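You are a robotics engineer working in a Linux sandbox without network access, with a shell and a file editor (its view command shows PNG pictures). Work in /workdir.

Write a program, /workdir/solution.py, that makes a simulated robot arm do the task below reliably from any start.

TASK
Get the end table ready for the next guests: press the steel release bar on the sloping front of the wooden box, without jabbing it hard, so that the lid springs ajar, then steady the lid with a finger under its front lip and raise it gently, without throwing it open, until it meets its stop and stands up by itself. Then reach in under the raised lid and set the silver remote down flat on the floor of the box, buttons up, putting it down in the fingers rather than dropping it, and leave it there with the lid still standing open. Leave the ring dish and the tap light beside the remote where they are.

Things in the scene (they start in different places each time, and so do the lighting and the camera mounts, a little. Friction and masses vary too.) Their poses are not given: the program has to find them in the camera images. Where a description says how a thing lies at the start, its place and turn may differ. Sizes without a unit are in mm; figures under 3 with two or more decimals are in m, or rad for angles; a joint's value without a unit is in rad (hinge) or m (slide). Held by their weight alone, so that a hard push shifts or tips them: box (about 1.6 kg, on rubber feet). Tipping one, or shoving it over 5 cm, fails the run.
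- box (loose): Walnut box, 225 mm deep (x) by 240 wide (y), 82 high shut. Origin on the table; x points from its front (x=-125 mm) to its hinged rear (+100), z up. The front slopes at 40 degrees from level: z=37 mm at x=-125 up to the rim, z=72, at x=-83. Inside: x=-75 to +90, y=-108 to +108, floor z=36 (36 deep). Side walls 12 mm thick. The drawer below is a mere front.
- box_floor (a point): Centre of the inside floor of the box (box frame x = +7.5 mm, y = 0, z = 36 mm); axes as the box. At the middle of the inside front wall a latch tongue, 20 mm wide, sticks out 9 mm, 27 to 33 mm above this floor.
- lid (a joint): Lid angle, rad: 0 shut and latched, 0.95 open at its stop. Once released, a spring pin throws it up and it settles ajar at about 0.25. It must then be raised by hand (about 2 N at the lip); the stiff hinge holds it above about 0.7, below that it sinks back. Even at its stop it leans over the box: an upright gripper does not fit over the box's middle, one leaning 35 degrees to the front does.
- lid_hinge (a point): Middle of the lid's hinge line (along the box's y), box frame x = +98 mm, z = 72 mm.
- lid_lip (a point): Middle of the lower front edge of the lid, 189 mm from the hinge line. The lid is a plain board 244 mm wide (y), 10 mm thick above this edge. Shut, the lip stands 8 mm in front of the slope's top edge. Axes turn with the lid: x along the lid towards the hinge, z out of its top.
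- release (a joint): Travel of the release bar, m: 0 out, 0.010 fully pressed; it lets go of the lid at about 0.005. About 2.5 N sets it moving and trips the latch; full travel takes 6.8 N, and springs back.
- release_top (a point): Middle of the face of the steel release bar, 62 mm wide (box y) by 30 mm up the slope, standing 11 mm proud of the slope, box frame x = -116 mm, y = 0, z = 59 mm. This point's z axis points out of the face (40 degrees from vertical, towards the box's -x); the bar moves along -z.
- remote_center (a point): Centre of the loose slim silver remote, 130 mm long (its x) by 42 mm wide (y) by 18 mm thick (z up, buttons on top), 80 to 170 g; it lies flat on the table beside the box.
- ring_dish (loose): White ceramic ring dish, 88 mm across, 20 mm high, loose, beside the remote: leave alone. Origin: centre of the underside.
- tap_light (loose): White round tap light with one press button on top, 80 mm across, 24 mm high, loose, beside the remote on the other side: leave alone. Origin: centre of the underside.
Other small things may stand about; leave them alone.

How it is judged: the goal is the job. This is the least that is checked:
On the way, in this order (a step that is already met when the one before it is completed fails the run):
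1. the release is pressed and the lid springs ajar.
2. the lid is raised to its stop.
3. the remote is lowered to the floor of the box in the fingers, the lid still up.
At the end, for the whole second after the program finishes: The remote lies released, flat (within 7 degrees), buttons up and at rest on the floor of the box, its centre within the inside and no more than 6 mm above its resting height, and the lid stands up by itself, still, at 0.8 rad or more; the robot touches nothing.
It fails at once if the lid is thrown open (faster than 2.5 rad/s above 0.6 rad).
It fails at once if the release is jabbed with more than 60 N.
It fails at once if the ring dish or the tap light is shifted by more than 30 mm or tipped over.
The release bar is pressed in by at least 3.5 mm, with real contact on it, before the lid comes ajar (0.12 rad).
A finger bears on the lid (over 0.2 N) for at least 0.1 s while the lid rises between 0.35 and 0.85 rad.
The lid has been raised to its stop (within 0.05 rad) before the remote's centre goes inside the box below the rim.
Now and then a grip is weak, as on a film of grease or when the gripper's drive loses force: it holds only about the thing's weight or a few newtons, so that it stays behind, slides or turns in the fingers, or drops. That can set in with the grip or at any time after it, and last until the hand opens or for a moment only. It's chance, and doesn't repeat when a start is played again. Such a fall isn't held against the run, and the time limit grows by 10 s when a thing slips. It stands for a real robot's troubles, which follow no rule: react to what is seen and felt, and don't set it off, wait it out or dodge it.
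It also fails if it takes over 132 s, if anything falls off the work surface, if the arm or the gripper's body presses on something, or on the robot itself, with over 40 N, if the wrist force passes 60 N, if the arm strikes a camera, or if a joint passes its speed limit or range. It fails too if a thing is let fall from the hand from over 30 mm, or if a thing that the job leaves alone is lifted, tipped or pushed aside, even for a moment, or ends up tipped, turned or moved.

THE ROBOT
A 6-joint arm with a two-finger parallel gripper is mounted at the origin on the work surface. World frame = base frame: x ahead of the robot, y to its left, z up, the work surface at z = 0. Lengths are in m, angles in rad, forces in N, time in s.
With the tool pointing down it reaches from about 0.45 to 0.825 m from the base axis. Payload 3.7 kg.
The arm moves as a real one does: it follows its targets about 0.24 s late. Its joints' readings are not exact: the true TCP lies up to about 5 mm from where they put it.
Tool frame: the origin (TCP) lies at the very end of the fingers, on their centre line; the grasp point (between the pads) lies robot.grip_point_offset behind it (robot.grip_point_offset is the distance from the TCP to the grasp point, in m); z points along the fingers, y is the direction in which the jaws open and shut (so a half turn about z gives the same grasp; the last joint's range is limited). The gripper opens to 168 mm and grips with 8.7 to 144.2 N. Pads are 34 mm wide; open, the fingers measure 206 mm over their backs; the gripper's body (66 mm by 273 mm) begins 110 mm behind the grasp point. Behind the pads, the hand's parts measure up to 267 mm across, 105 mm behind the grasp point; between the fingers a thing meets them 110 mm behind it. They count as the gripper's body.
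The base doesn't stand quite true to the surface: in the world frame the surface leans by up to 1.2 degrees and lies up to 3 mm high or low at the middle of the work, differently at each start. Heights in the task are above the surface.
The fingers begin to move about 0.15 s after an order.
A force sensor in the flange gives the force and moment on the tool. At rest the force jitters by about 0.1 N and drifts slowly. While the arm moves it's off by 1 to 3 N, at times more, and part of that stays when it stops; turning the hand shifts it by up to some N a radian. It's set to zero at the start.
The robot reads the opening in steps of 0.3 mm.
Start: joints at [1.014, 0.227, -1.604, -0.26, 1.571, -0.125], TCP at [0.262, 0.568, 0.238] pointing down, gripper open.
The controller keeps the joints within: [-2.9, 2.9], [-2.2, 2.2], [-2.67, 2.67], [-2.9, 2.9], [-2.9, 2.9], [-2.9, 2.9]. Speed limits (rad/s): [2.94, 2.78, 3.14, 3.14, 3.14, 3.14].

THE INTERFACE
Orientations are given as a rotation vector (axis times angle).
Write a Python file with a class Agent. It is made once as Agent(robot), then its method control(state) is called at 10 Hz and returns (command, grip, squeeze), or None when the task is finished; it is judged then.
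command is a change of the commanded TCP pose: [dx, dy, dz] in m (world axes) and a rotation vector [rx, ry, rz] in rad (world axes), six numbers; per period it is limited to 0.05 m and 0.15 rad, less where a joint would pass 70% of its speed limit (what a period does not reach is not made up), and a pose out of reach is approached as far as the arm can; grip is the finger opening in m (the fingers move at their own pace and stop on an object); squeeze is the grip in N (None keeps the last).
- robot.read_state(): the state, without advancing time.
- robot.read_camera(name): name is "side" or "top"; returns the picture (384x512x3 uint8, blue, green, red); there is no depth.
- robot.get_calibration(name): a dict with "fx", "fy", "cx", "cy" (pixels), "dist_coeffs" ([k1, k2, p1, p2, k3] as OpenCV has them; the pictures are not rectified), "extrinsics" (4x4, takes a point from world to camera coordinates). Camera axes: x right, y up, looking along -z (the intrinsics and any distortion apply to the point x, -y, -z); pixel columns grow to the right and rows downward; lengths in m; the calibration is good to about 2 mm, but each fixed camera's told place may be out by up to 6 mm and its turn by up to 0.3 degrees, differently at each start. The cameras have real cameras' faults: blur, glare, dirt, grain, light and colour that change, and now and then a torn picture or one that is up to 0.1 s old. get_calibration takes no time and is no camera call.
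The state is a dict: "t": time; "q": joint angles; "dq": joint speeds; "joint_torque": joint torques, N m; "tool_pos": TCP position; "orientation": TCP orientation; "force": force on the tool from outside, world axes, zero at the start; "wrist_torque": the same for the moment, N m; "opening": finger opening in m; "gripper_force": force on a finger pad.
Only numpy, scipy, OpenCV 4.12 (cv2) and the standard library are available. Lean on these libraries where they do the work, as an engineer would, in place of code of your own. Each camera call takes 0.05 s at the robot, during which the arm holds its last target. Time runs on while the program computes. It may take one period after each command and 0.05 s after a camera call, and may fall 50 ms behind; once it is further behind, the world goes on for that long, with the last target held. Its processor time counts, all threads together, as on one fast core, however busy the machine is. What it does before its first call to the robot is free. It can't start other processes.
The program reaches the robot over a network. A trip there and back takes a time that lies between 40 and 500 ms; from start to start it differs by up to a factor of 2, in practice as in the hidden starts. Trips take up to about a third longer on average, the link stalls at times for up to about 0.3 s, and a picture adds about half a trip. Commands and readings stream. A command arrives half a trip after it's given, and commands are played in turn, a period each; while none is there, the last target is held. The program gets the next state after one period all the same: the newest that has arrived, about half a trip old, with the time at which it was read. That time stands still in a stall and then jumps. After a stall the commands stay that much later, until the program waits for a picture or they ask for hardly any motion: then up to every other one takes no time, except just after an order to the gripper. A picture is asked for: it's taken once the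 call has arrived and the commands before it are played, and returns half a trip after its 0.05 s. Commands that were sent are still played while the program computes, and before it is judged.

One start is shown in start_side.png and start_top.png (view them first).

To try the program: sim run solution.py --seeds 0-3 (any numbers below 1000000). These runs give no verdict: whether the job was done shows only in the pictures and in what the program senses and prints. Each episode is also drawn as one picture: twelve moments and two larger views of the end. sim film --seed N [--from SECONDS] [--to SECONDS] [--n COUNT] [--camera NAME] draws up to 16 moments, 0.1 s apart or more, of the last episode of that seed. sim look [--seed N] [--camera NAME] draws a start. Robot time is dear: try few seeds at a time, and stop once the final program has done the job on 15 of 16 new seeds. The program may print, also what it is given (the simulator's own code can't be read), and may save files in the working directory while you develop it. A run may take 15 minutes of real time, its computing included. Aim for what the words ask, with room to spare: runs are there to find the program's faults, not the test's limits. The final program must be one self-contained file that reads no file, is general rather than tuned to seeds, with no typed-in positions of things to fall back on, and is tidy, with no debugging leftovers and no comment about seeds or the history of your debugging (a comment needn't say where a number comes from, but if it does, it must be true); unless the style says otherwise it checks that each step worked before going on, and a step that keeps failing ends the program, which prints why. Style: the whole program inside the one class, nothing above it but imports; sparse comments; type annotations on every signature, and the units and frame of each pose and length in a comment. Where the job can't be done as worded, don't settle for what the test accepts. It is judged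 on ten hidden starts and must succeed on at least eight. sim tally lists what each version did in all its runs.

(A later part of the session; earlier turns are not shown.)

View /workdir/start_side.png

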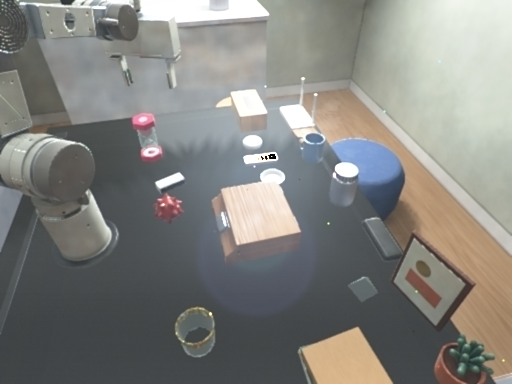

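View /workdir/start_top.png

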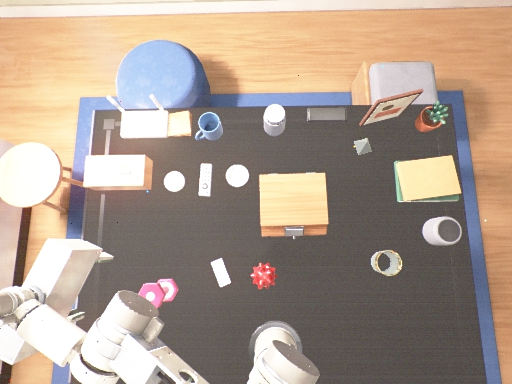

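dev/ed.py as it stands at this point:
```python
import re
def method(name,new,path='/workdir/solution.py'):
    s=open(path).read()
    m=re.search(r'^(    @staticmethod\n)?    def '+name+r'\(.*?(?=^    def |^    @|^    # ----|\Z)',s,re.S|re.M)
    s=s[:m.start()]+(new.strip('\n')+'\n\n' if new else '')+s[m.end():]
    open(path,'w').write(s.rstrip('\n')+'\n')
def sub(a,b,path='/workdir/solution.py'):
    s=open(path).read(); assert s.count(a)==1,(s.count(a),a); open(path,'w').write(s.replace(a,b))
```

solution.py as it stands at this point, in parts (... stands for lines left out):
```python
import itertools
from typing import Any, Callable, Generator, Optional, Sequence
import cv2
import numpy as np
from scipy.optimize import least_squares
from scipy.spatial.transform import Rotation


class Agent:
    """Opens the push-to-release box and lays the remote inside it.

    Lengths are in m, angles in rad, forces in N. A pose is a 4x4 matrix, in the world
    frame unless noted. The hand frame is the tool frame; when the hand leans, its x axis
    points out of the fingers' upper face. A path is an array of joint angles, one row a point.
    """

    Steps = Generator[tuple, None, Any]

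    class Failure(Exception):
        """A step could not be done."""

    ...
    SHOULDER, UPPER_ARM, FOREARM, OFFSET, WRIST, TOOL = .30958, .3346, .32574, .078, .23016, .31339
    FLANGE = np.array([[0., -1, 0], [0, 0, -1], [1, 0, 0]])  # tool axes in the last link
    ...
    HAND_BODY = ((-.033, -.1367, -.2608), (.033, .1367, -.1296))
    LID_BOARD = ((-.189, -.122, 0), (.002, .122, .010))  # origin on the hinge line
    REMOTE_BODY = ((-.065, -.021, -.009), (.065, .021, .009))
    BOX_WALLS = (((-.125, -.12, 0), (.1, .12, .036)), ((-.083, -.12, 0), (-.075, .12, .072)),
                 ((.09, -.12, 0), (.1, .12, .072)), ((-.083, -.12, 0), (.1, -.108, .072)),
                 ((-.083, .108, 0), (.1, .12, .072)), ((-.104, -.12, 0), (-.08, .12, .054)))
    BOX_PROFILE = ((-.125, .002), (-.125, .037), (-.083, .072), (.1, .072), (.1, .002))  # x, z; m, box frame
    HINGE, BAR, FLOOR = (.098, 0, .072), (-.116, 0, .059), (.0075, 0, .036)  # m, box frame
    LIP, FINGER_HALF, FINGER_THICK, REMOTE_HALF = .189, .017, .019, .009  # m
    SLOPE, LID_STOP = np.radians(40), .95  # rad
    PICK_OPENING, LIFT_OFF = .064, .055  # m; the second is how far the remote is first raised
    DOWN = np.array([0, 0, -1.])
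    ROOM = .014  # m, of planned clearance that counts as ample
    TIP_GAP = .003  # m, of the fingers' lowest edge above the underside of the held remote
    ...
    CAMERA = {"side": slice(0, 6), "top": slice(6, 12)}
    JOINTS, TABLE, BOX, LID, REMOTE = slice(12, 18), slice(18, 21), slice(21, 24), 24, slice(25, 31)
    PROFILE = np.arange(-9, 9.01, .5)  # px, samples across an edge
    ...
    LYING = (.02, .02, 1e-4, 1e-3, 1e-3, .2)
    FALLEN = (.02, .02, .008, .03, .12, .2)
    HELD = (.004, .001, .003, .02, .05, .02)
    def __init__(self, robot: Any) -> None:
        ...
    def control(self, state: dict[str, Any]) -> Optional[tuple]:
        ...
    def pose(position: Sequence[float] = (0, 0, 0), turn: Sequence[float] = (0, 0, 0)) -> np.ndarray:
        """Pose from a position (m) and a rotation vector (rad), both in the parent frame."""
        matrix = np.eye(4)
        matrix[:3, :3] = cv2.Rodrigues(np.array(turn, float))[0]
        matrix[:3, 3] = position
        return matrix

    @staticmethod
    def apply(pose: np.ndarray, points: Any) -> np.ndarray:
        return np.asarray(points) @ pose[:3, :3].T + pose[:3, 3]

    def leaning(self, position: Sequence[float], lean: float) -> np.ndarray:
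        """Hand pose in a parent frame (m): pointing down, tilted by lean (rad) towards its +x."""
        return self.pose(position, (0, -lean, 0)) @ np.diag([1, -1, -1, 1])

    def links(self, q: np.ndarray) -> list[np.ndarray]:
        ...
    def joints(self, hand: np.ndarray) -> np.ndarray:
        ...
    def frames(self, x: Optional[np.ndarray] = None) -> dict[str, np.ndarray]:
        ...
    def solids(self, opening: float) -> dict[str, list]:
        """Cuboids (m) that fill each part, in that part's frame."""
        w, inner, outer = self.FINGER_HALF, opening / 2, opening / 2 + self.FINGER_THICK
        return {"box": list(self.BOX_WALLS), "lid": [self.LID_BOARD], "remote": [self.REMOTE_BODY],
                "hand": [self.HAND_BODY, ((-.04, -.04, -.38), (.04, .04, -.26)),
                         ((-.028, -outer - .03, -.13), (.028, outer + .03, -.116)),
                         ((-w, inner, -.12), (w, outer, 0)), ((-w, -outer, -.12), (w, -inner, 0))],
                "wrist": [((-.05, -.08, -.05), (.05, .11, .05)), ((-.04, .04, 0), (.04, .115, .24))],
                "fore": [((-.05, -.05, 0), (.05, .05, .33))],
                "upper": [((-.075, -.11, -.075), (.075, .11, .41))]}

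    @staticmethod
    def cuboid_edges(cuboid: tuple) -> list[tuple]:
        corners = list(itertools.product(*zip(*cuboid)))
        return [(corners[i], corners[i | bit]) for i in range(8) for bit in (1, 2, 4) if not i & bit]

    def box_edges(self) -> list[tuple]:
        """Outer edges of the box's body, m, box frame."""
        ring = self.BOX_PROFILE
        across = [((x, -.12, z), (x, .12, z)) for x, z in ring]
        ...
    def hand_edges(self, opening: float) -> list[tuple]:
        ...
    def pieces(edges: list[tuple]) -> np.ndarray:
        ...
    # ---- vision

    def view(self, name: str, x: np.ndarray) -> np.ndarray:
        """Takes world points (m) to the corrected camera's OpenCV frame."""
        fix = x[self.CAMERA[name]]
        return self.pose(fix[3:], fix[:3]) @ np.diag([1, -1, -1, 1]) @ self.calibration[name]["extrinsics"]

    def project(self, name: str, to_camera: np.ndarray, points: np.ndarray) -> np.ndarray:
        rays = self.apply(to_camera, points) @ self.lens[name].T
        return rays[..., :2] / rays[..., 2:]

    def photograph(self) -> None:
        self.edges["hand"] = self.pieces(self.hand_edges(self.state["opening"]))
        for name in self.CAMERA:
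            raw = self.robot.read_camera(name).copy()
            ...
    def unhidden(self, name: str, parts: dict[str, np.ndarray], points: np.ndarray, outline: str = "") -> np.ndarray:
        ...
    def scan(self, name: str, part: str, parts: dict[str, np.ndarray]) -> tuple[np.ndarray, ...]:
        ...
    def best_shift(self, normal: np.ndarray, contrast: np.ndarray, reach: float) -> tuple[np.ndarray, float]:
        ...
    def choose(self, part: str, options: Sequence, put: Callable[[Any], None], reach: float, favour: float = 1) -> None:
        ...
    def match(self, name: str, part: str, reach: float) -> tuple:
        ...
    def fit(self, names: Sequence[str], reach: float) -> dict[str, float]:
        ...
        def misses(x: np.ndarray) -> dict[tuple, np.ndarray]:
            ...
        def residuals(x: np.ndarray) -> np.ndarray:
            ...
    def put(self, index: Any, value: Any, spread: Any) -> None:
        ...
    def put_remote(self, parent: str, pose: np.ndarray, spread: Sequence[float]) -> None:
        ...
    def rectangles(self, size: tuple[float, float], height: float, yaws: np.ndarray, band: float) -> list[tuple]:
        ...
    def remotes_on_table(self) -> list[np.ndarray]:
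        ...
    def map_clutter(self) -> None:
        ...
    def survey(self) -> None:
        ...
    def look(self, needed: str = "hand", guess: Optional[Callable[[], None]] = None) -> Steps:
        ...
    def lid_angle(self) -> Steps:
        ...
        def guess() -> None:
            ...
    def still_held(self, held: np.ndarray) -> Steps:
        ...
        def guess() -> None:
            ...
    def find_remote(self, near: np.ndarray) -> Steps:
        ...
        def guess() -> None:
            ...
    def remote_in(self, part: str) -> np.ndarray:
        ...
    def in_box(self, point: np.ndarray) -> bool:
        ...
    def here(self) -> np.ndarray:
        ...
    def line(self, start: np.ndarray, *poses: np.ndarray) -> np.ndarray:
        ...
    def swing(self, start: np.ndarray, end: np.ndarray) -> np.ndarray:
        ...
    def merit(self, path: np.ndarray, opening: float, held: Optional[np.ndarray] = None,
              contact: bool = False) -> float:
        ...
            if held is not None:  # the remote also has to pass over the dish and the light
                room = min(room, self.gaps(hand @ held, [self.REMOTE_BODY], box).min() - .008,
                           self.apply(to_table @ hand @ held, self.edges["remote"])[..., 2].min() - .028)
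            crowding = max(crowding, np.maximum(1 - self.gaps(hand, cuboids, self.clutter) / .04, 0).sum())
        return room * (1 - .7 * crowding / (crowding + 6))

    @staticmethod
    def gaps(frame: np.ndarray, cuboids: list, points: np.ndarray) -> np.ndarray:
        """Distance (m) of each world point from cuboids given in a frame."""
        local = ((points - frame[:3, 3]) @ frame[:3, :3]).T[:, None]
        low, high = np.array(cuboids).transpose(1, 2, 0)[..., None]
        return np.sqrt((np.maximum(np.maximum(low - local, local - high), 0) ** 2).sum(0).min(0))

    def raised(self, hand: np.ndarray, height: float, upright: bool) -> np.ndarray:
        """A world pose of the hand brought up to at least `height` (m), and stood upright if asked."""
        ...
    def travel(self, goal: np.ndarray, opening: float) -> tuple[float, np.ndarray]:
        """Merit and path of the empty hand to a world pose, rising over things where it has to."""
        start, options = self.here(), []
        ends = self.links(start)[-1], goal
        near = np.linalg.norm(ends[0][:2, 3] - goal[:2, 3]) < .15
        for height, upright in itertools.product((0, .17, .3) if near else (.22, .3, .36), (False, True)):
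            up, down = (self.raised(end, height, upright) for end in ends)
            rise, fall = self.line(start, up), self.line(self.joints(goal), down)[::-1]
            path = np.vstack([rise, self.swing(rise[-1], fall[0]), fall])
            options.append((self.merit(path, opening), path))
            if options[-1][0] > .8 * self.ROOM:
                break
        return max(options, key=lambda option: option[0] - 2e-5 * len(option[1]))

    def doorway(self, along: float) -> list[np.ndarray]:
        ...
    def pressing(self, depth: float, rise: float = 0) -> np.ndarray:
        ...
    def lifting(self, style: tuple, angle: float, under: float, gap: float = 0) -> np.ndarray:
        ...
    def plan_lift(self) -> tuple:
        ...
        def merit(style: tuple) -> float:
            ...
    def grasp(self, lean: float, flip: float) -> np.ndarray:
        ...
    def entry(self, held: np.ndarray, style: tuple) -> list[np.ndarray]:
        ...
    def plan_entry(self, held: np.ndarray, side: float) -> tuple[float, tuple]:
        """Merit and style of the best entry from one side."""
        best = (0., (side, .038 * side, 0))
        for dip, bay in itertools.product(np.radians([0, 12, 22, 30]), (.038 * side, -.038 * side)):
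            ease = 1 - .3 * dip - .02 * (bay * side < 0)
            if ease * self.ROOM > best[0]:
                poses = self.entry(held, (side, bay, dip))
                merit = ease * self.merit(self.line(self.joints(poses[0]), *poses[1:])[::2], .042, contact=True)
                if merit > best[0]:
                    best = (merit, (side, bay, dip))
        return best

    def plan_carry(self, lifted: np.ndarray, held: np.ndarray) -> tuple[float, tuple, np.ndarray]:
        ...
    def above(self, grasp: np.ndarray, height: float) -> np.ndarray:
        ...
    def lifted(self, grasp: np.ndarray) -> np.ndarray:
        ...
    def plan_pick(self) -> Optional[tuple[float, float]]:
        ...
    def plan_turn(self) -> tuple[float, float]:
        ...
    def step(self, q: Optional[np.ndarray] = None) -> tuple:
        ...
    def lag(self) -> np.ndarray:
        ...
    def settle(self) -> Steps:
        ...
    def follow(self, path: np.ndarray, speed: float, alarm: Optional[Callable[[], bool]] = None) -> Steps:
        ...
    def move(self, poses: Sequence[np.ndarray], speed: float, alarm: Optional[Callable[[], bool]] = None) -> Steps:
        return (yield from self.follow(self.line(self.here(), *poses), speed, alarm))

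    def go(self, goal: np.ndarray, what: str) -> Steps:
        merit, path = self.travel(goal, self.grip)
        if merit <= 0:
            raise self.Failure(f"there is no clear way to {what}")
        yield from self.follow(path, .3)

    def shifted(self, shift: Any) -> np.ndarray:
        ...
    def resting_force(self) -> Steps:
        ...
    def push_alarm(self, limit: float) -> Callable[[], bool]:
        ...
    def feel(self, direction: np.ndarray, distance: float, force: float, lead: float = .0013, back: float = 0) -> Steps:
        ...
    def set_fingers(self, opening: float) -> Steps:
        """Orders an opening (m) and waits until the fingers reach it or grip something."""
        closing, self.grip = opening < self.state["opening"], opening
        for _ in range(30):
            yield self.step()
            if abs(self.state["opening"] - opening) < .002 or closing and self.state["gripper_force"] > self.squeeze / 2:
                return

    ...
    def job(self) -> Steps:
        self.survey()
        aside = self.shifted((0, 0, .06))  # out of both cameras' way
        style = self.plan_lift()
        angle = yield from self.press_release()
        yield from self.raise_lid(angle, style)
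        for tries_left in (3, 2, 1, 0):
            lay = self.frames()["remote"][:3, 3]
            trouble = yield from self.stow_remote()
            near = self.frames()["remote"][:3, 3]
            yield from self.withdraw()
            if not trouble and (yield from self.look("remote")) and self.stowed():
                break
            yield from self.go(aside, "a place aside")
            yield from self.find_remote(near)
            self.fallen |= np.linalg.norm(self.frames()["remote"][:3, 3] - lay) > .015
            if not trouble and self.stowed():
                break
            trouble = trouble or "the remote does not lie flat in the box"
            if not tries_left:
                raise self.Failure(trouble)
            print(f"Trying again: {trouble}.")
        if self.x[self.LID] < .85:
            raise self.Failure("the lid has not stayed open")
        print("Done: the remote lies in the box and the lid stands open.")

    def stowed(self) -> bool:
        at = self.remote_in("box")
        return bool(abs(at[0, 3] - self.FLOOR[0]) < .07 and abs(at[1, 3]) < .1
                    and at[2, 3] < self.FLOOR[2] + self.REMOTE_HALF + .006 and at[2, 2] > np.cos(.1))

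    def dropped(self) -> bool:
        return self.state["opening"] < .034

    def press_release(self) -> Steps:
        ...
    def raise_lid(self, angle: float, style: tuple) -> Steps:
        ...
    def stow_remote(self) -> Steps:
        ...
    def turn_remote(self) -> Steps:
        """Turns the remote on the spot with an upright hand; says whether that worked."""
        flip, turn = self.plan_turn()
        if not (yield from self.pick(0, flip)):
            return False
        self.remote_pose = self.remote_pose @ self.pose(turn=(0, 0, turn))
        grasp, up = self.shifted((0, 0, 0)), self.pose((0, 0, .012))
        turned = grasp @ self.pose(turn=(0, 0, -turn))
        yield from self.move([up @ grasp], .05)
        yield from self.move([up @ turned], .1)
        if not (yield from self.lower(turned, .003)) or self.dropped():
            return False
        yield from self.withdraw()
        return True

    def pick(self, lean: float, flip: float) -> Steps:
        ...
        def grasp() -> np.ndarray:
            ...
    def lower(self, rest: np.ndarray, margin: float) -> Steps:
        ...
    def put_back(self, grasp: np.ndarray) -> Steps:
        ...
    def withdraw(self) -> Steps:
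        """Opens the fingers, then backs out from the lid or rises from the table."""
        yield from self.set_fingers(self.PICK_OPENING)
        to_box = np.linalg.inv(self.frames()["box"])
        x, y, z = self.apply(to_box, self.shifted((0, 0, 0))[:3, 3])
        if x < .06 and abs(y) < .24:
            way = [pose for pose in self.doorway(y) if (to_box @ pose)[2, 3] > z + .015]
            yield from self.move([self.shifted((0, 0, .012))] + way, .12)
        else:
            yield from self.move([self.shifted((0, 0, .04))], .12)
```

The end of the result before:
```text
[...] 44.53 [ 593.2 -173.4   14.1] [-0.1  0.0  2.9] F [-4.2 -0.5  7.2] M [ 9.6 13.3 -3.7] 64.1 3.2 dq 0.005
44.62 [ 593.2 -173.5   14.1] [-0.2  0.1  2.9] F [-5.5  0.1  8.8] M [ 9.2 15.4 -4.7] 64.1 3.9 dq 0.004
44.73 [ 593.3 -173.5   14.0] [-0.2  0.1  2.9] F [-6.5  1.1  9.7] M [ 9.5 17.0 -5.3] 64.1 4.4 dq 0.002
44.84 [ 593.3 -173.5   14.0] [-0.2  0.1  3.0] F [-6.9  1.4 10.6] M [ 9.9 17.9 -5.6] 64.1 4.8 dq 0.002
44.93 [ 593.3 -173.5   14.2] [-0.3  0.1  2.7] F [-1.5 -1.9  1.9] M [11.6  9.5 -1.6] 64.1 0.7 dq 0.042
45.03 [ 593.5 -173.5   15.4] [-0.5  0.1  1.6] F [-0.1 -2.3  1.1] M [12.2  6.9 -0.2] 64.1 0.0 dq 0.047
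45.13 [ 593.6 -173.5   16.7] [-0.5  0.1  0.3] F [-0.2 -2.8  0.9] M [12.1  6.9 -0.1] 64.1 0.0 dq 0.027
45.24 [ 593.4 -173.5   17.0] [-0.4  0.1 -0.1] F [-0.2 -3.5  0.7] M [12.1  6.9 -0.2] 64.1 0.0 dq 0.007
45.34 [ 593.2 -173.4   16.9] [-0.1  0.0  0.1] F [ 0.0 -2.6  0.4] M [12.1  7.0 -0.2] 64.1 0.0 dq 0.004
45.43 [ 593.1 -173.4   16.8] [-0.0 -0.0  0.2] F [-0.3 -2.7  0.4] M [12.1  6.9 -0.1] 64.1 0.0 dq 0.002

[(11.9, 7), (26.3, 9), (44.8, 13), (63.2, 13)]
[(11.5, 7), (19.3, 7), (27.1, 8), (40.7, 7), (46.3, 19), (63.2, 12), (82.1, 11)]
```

```bash
cd /workdir/dev; python3 - <<'E'
from ed import *
sub('''    def apply(pose: np.ndarray, points: Any) -> np.ndarray:
''','''    def apply(pose: np.ndarray, points: Any) -> np.ndarray:
        """Takes points (m) from a pose's own frame to its parent frame."""
''')
sub('''    def cuboid_edges(cuboid: tuple) -> list[tuple]:
''','''    def cuboid_edges(cuboid: tuple) -> list[tuple]:
        """The twelve edges, m, in the cuboid's frame."""
''')
sub('''points: np.ndarray) -> np.ndarray:
        rays =''','''points: np.ndarray) -> np.ndarray:
        """Undistorted pixels of points (m) in the frame that `to_camera` starts from."""
        rays =''')
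sub('''        return (yield from self.follow(self.line(self.here(), *poses), speed, alarm))''','''        """Moves straight through world poses at up to `speed` (m/s); False if the alarm stopped it."""
        return (yield from self.follow(self.line(self.here(), *poses), speed, alarm))''')
sub('''        merit, path = self.travel(goal, self.grip)''','''        """Takes the empty hand to a world pose by a clear way."""
        merit, path = self.travel(goal, self.grip)''')
sub('''        at = self.remote_in("box")
        return bool(''','''        at = self.remote_in("box")  # m, box frame
        return bool(''')
sub('''        return self.state["opening"] < .034''','''        return self.state["opening"] < .034  # m, well under the remote's width''')
sub('''            if abs(self.state["opening"] - opening) < .002 or closing and self.state["gripper_force"] > self.squeeze / 2:
''','''            gripping = closing and self.state["gripper_force"] > self.squeeze / 2
            if gripping or abs(self.state["opening"] - opening) < .002:
''')
sub('''# out of both cameras' way''','''# world pose, out of both cameras' way''')
sub('''lay = self.frames()["remote"][:3, 3]''','''lay = self.frames()["remote"][:3, 3]  # m, world, as is `near`''')
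sub('''"""Cuboids (m) that fill each part, in that part's frame."""''','''"""Cuboids (m) that fill each part, in that part's frame, for a finger opening (m)."""''')
sub('''"""Merit and path of the empty hand to a world pose, rising over things where it has to."""''','''"""Merit and path of the empty hand, open by `opening` (m), to a world pose, rising over things if need be."""''')
sub('''"""Merit and style of the best entry from one side."""''','''"""Merit and style of the best entry from one side; `held` is the remote's pose in the hand frame."""''')
sub('''        grasp, up = self.shifted((0, 0, 0)), self.pose((0, 0, .012))
''','''        grasp, up = self.shifted((0, 0, 0)), self.pose((0, 0, .012))  # m, world
''')
sub('''        x, y, z = self.apply(to_box, self.shifted((0, 0, 0))[:3, 3])
''','''        x, y, z = self.apply(to_box, self.shifted((0, 0, 0))[:3, 3])  # m, box frame
''')
sub('''    Lengths are in m, angles in rad, forces in N. A pose is a 4x4 matrix, in the world
    frame unless noted. The hand frame is the tool frame; when the hand leans, its x axis
    points out of the fingers' upper face. A path is an array of joint angles, one row a point.
''','''    Lengths are in m, angles in rad, forces in N, speeds in m/s. A pose is a 4x4 matrix;
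    poses, points and shifts are in the world frame unless noted. The hand frame is the tool
    frame; when the hand leans, its x axis points out of the fingers' upper face. A path is
    an array of joint angles, one row a point.
''')
E
cd ..; awk 'length>120{print FILENAME": "FNR}' solution.py; cp solution.py dev/final_a.py; sim run solution.py --seeds 100-103
```

```text
seed 100: ran (67.66 s, 1.24 s of it while the program computed)
  peaks (forces smoothed over 0.04 s; joint_speed as a share of its limit): {'wrist_N': 11.07, 'joint_speed': 0.31}
  printed:
    Done: the remote lies in the box and the lid stands open.
seed 101: ran (67.14 s, 1.19 s of it while the program computed)
  peaks (forces smoothed over 0.04 s; joint_speed as a share of its limit): {'wrist_N': 10.4, 'joint_speed': 0.34}
  printed:
    Done: the remote lies in the box and the lid stands open.
seed 102: ran (66.58 s, 1.36 s of it while the program computed)
  peaks (forces smoothed over 0.04 s; joint_speed as a share of its limit): {'wrist_N': 10.5, 'joint_speed': 0.32}
  printed:
    Done: the remote lies in the box and the lid stands open.
seed 103: ran (78.57 s, 1.48 s of it while the program computed)
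  peaks (forces smoothed over 0.04 s; joint_speed as a share of its limit): {'wrist_N': 11.33, 'joint_speed': 0.32}
  printed:
    Done: the remote lies in the box and the lid stands open.
seed 100 drawn, picture: /workdir/pics/film_75_100.png
seed 101 drawn, picture: /workdir/pics/film_75_101.png
seed 102 drawn, picture: /workdir/pics/film_75_102.png
seed 103 drawn, picture: /workdir/pics/film_75_103.png
4 run
```

```bash
cd /workdir; cat > dev/ends.py <<'E'
import sys,glob,cv2,numpy as np
rows=[]
for s in sys.argv[1:]:
    f=sorted(glob.glob(f'pics/film_*_{s}.png'),key=lambda p:int(p.split('_')[1]))[-1]; im=cv2.imread(f)
    first=cv2.resize(im[:225,:300],(600,450),interpolation=cv2.INTER_CUBIC)
    r=np.hstack([first,im[675:,600:],im[675:,:600]]); cv2.putText(r,s,(10,440),0,1,(0,255,255),2); rows.append(r)
cv2.imwrite('m1.png',np.vstack(rows))
E
python3 dev/ends.py 100 101 102 103
```

View /workdir/m1.png

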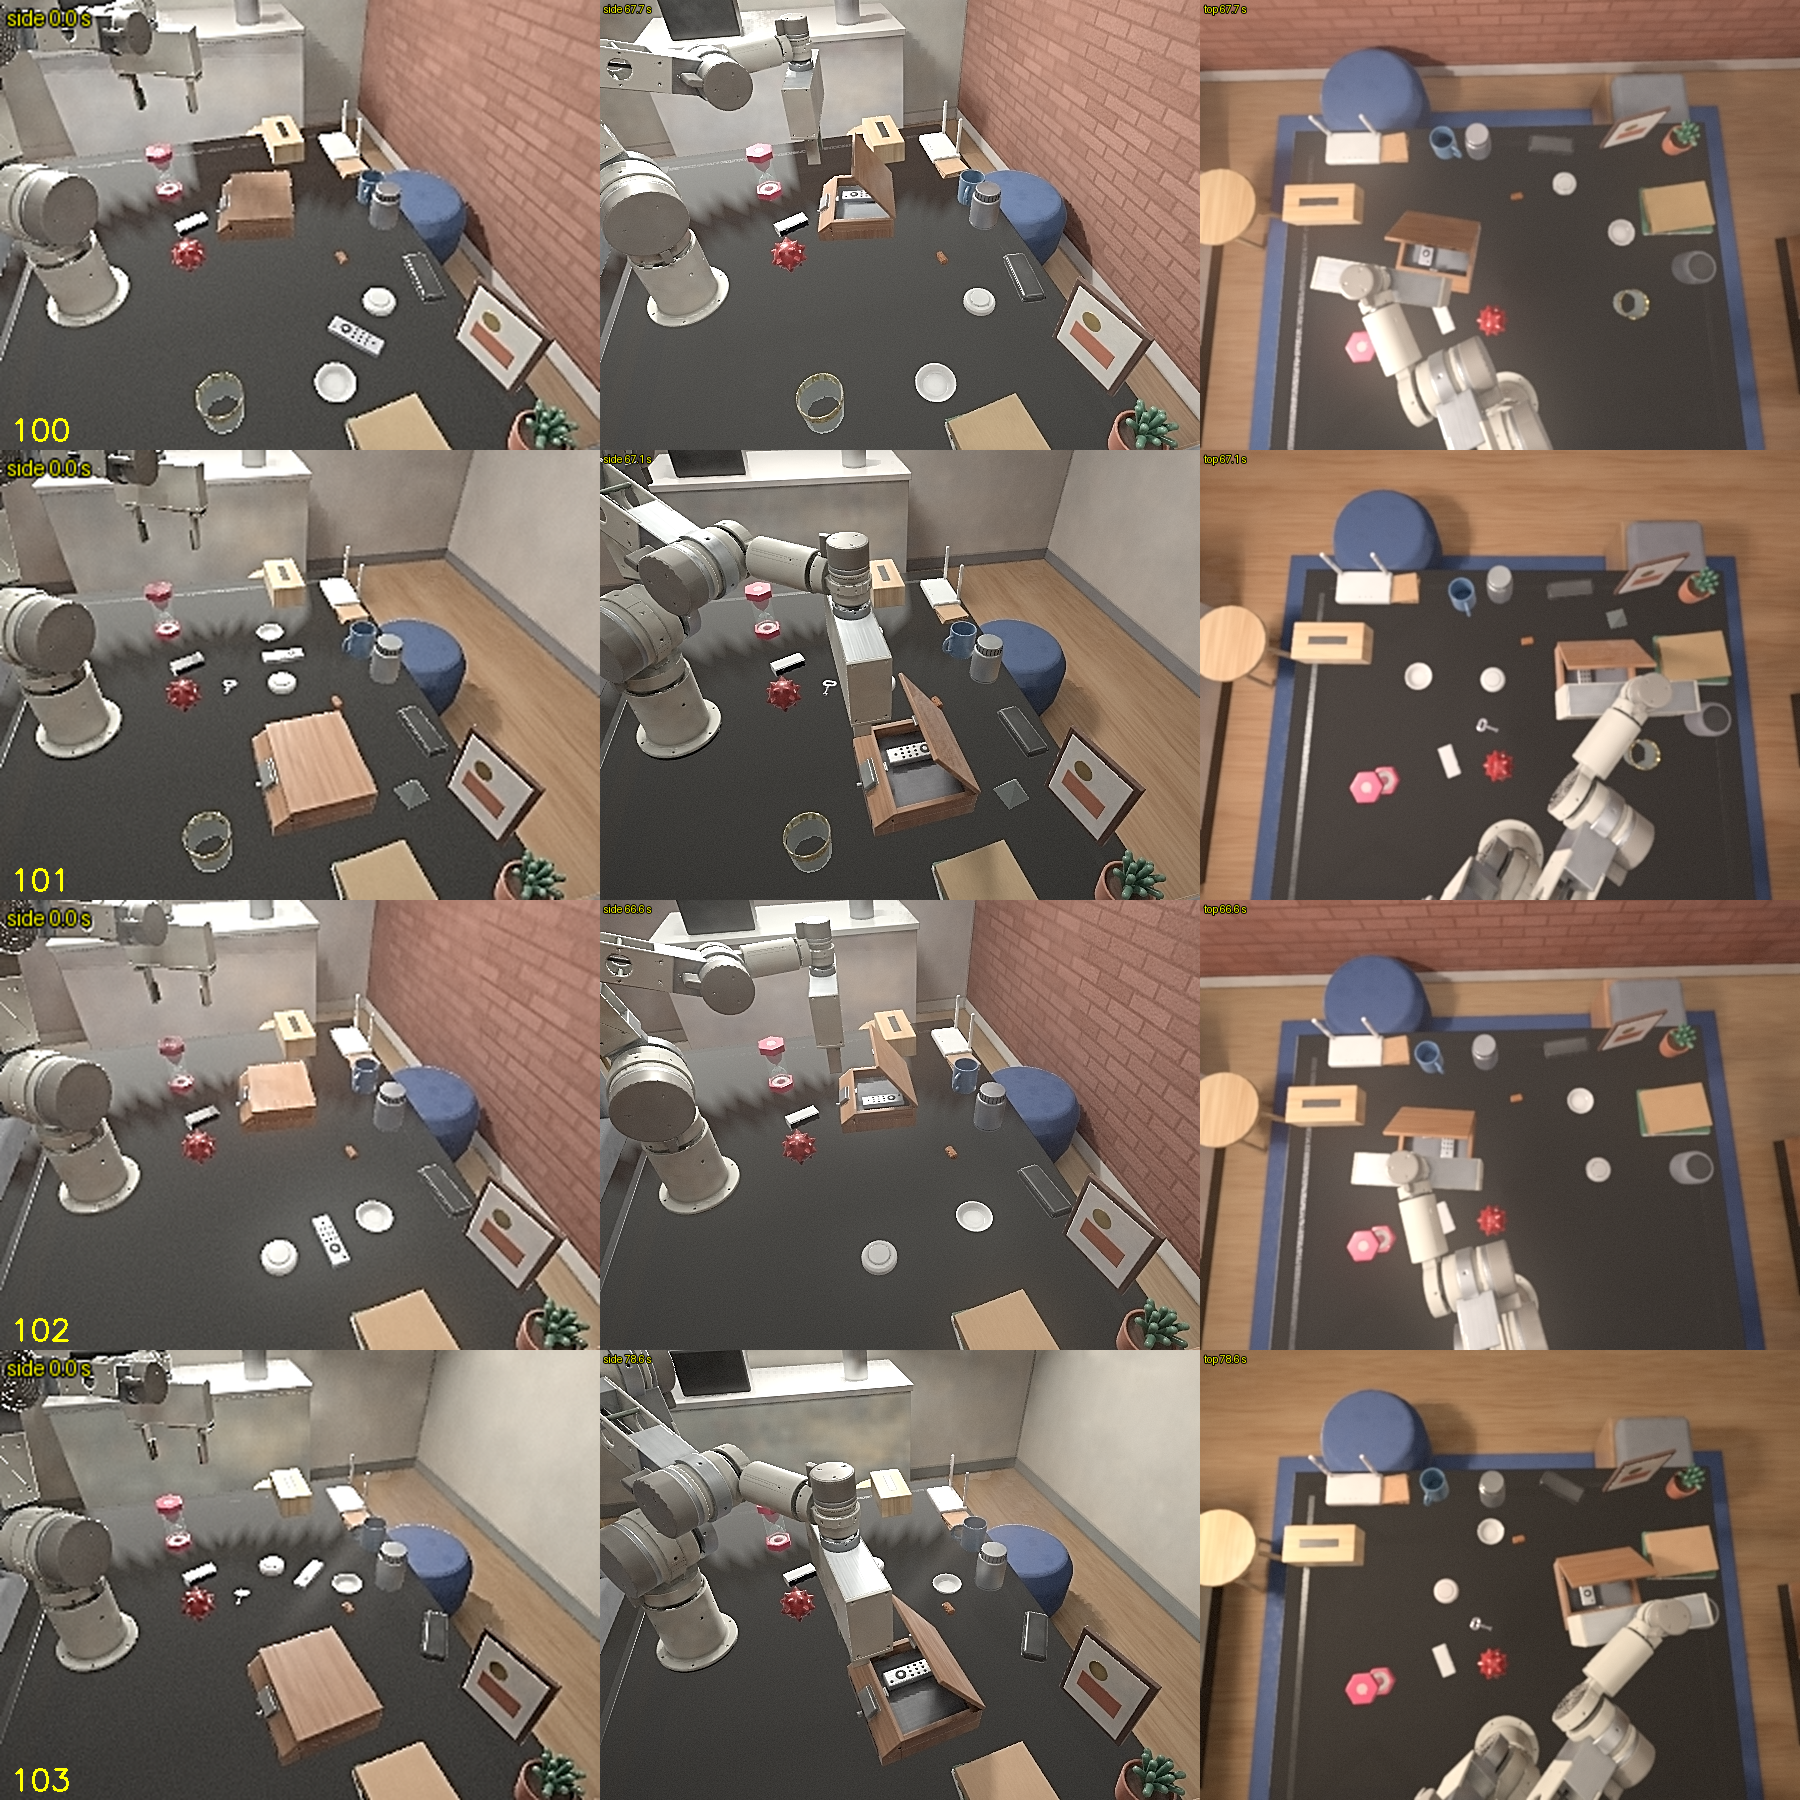

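```bash
cd /workdir; sim run solution.py --seeds 104-107; python3 dev/ends.py 104 105 106 107
```

View /workdir/m1.png

```text
seed 104: ran (66.33 s, 1.48 s of it while the program computed)
  peaks (forces smoothed over 0.04 s; joint_speed as a share of its limit): {'wrist_N': 10.0, 'joint_speed': 0.32}
  printed:
    Done: the remote lies in the box and the lid stands open.
seed 105: ran (71.62 s, 1.43 s of it while the program computed)
  peaks (forces smoothed over 0.04 s; joint_speed as a share of its limit): {'wrist_N': 13.67, 'joint_speed': 0.32}
  printed:
    Done: the remote lies in the box and the lid stands open.
seed 106: ran (69.67 s, 1.27 s of it while the program computed)
  peaks (forces smoothed over 0.04 s; joint_speed as a share of its limit): {'wrist_N': 11.7, 'joint_speed': 0.32}
  printed:
    Done: the remote lies in the box and the lid stands open.
seed 107: ran (63.48 s, 1.29 s of it while the program computed)
  peaks (forces smoothed over 0.04 s; joint_speed as a share of its limit): {'wrist_N': 12.61, 'joint_speed': 0.32}
  printed:
    Done: the remote lies in the box and the lid stands open.
seed 104 drawn, picture: /workdir/pics/film_79_104.png
seed 105 drawn, picture: /workdir/pics/film_79_105.png
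seed 106 drawn, picture: /workdir/pics/film_79_106.png
seed 107 drawn, picture: /workdir/pics/film_79_107.png
4 run
```

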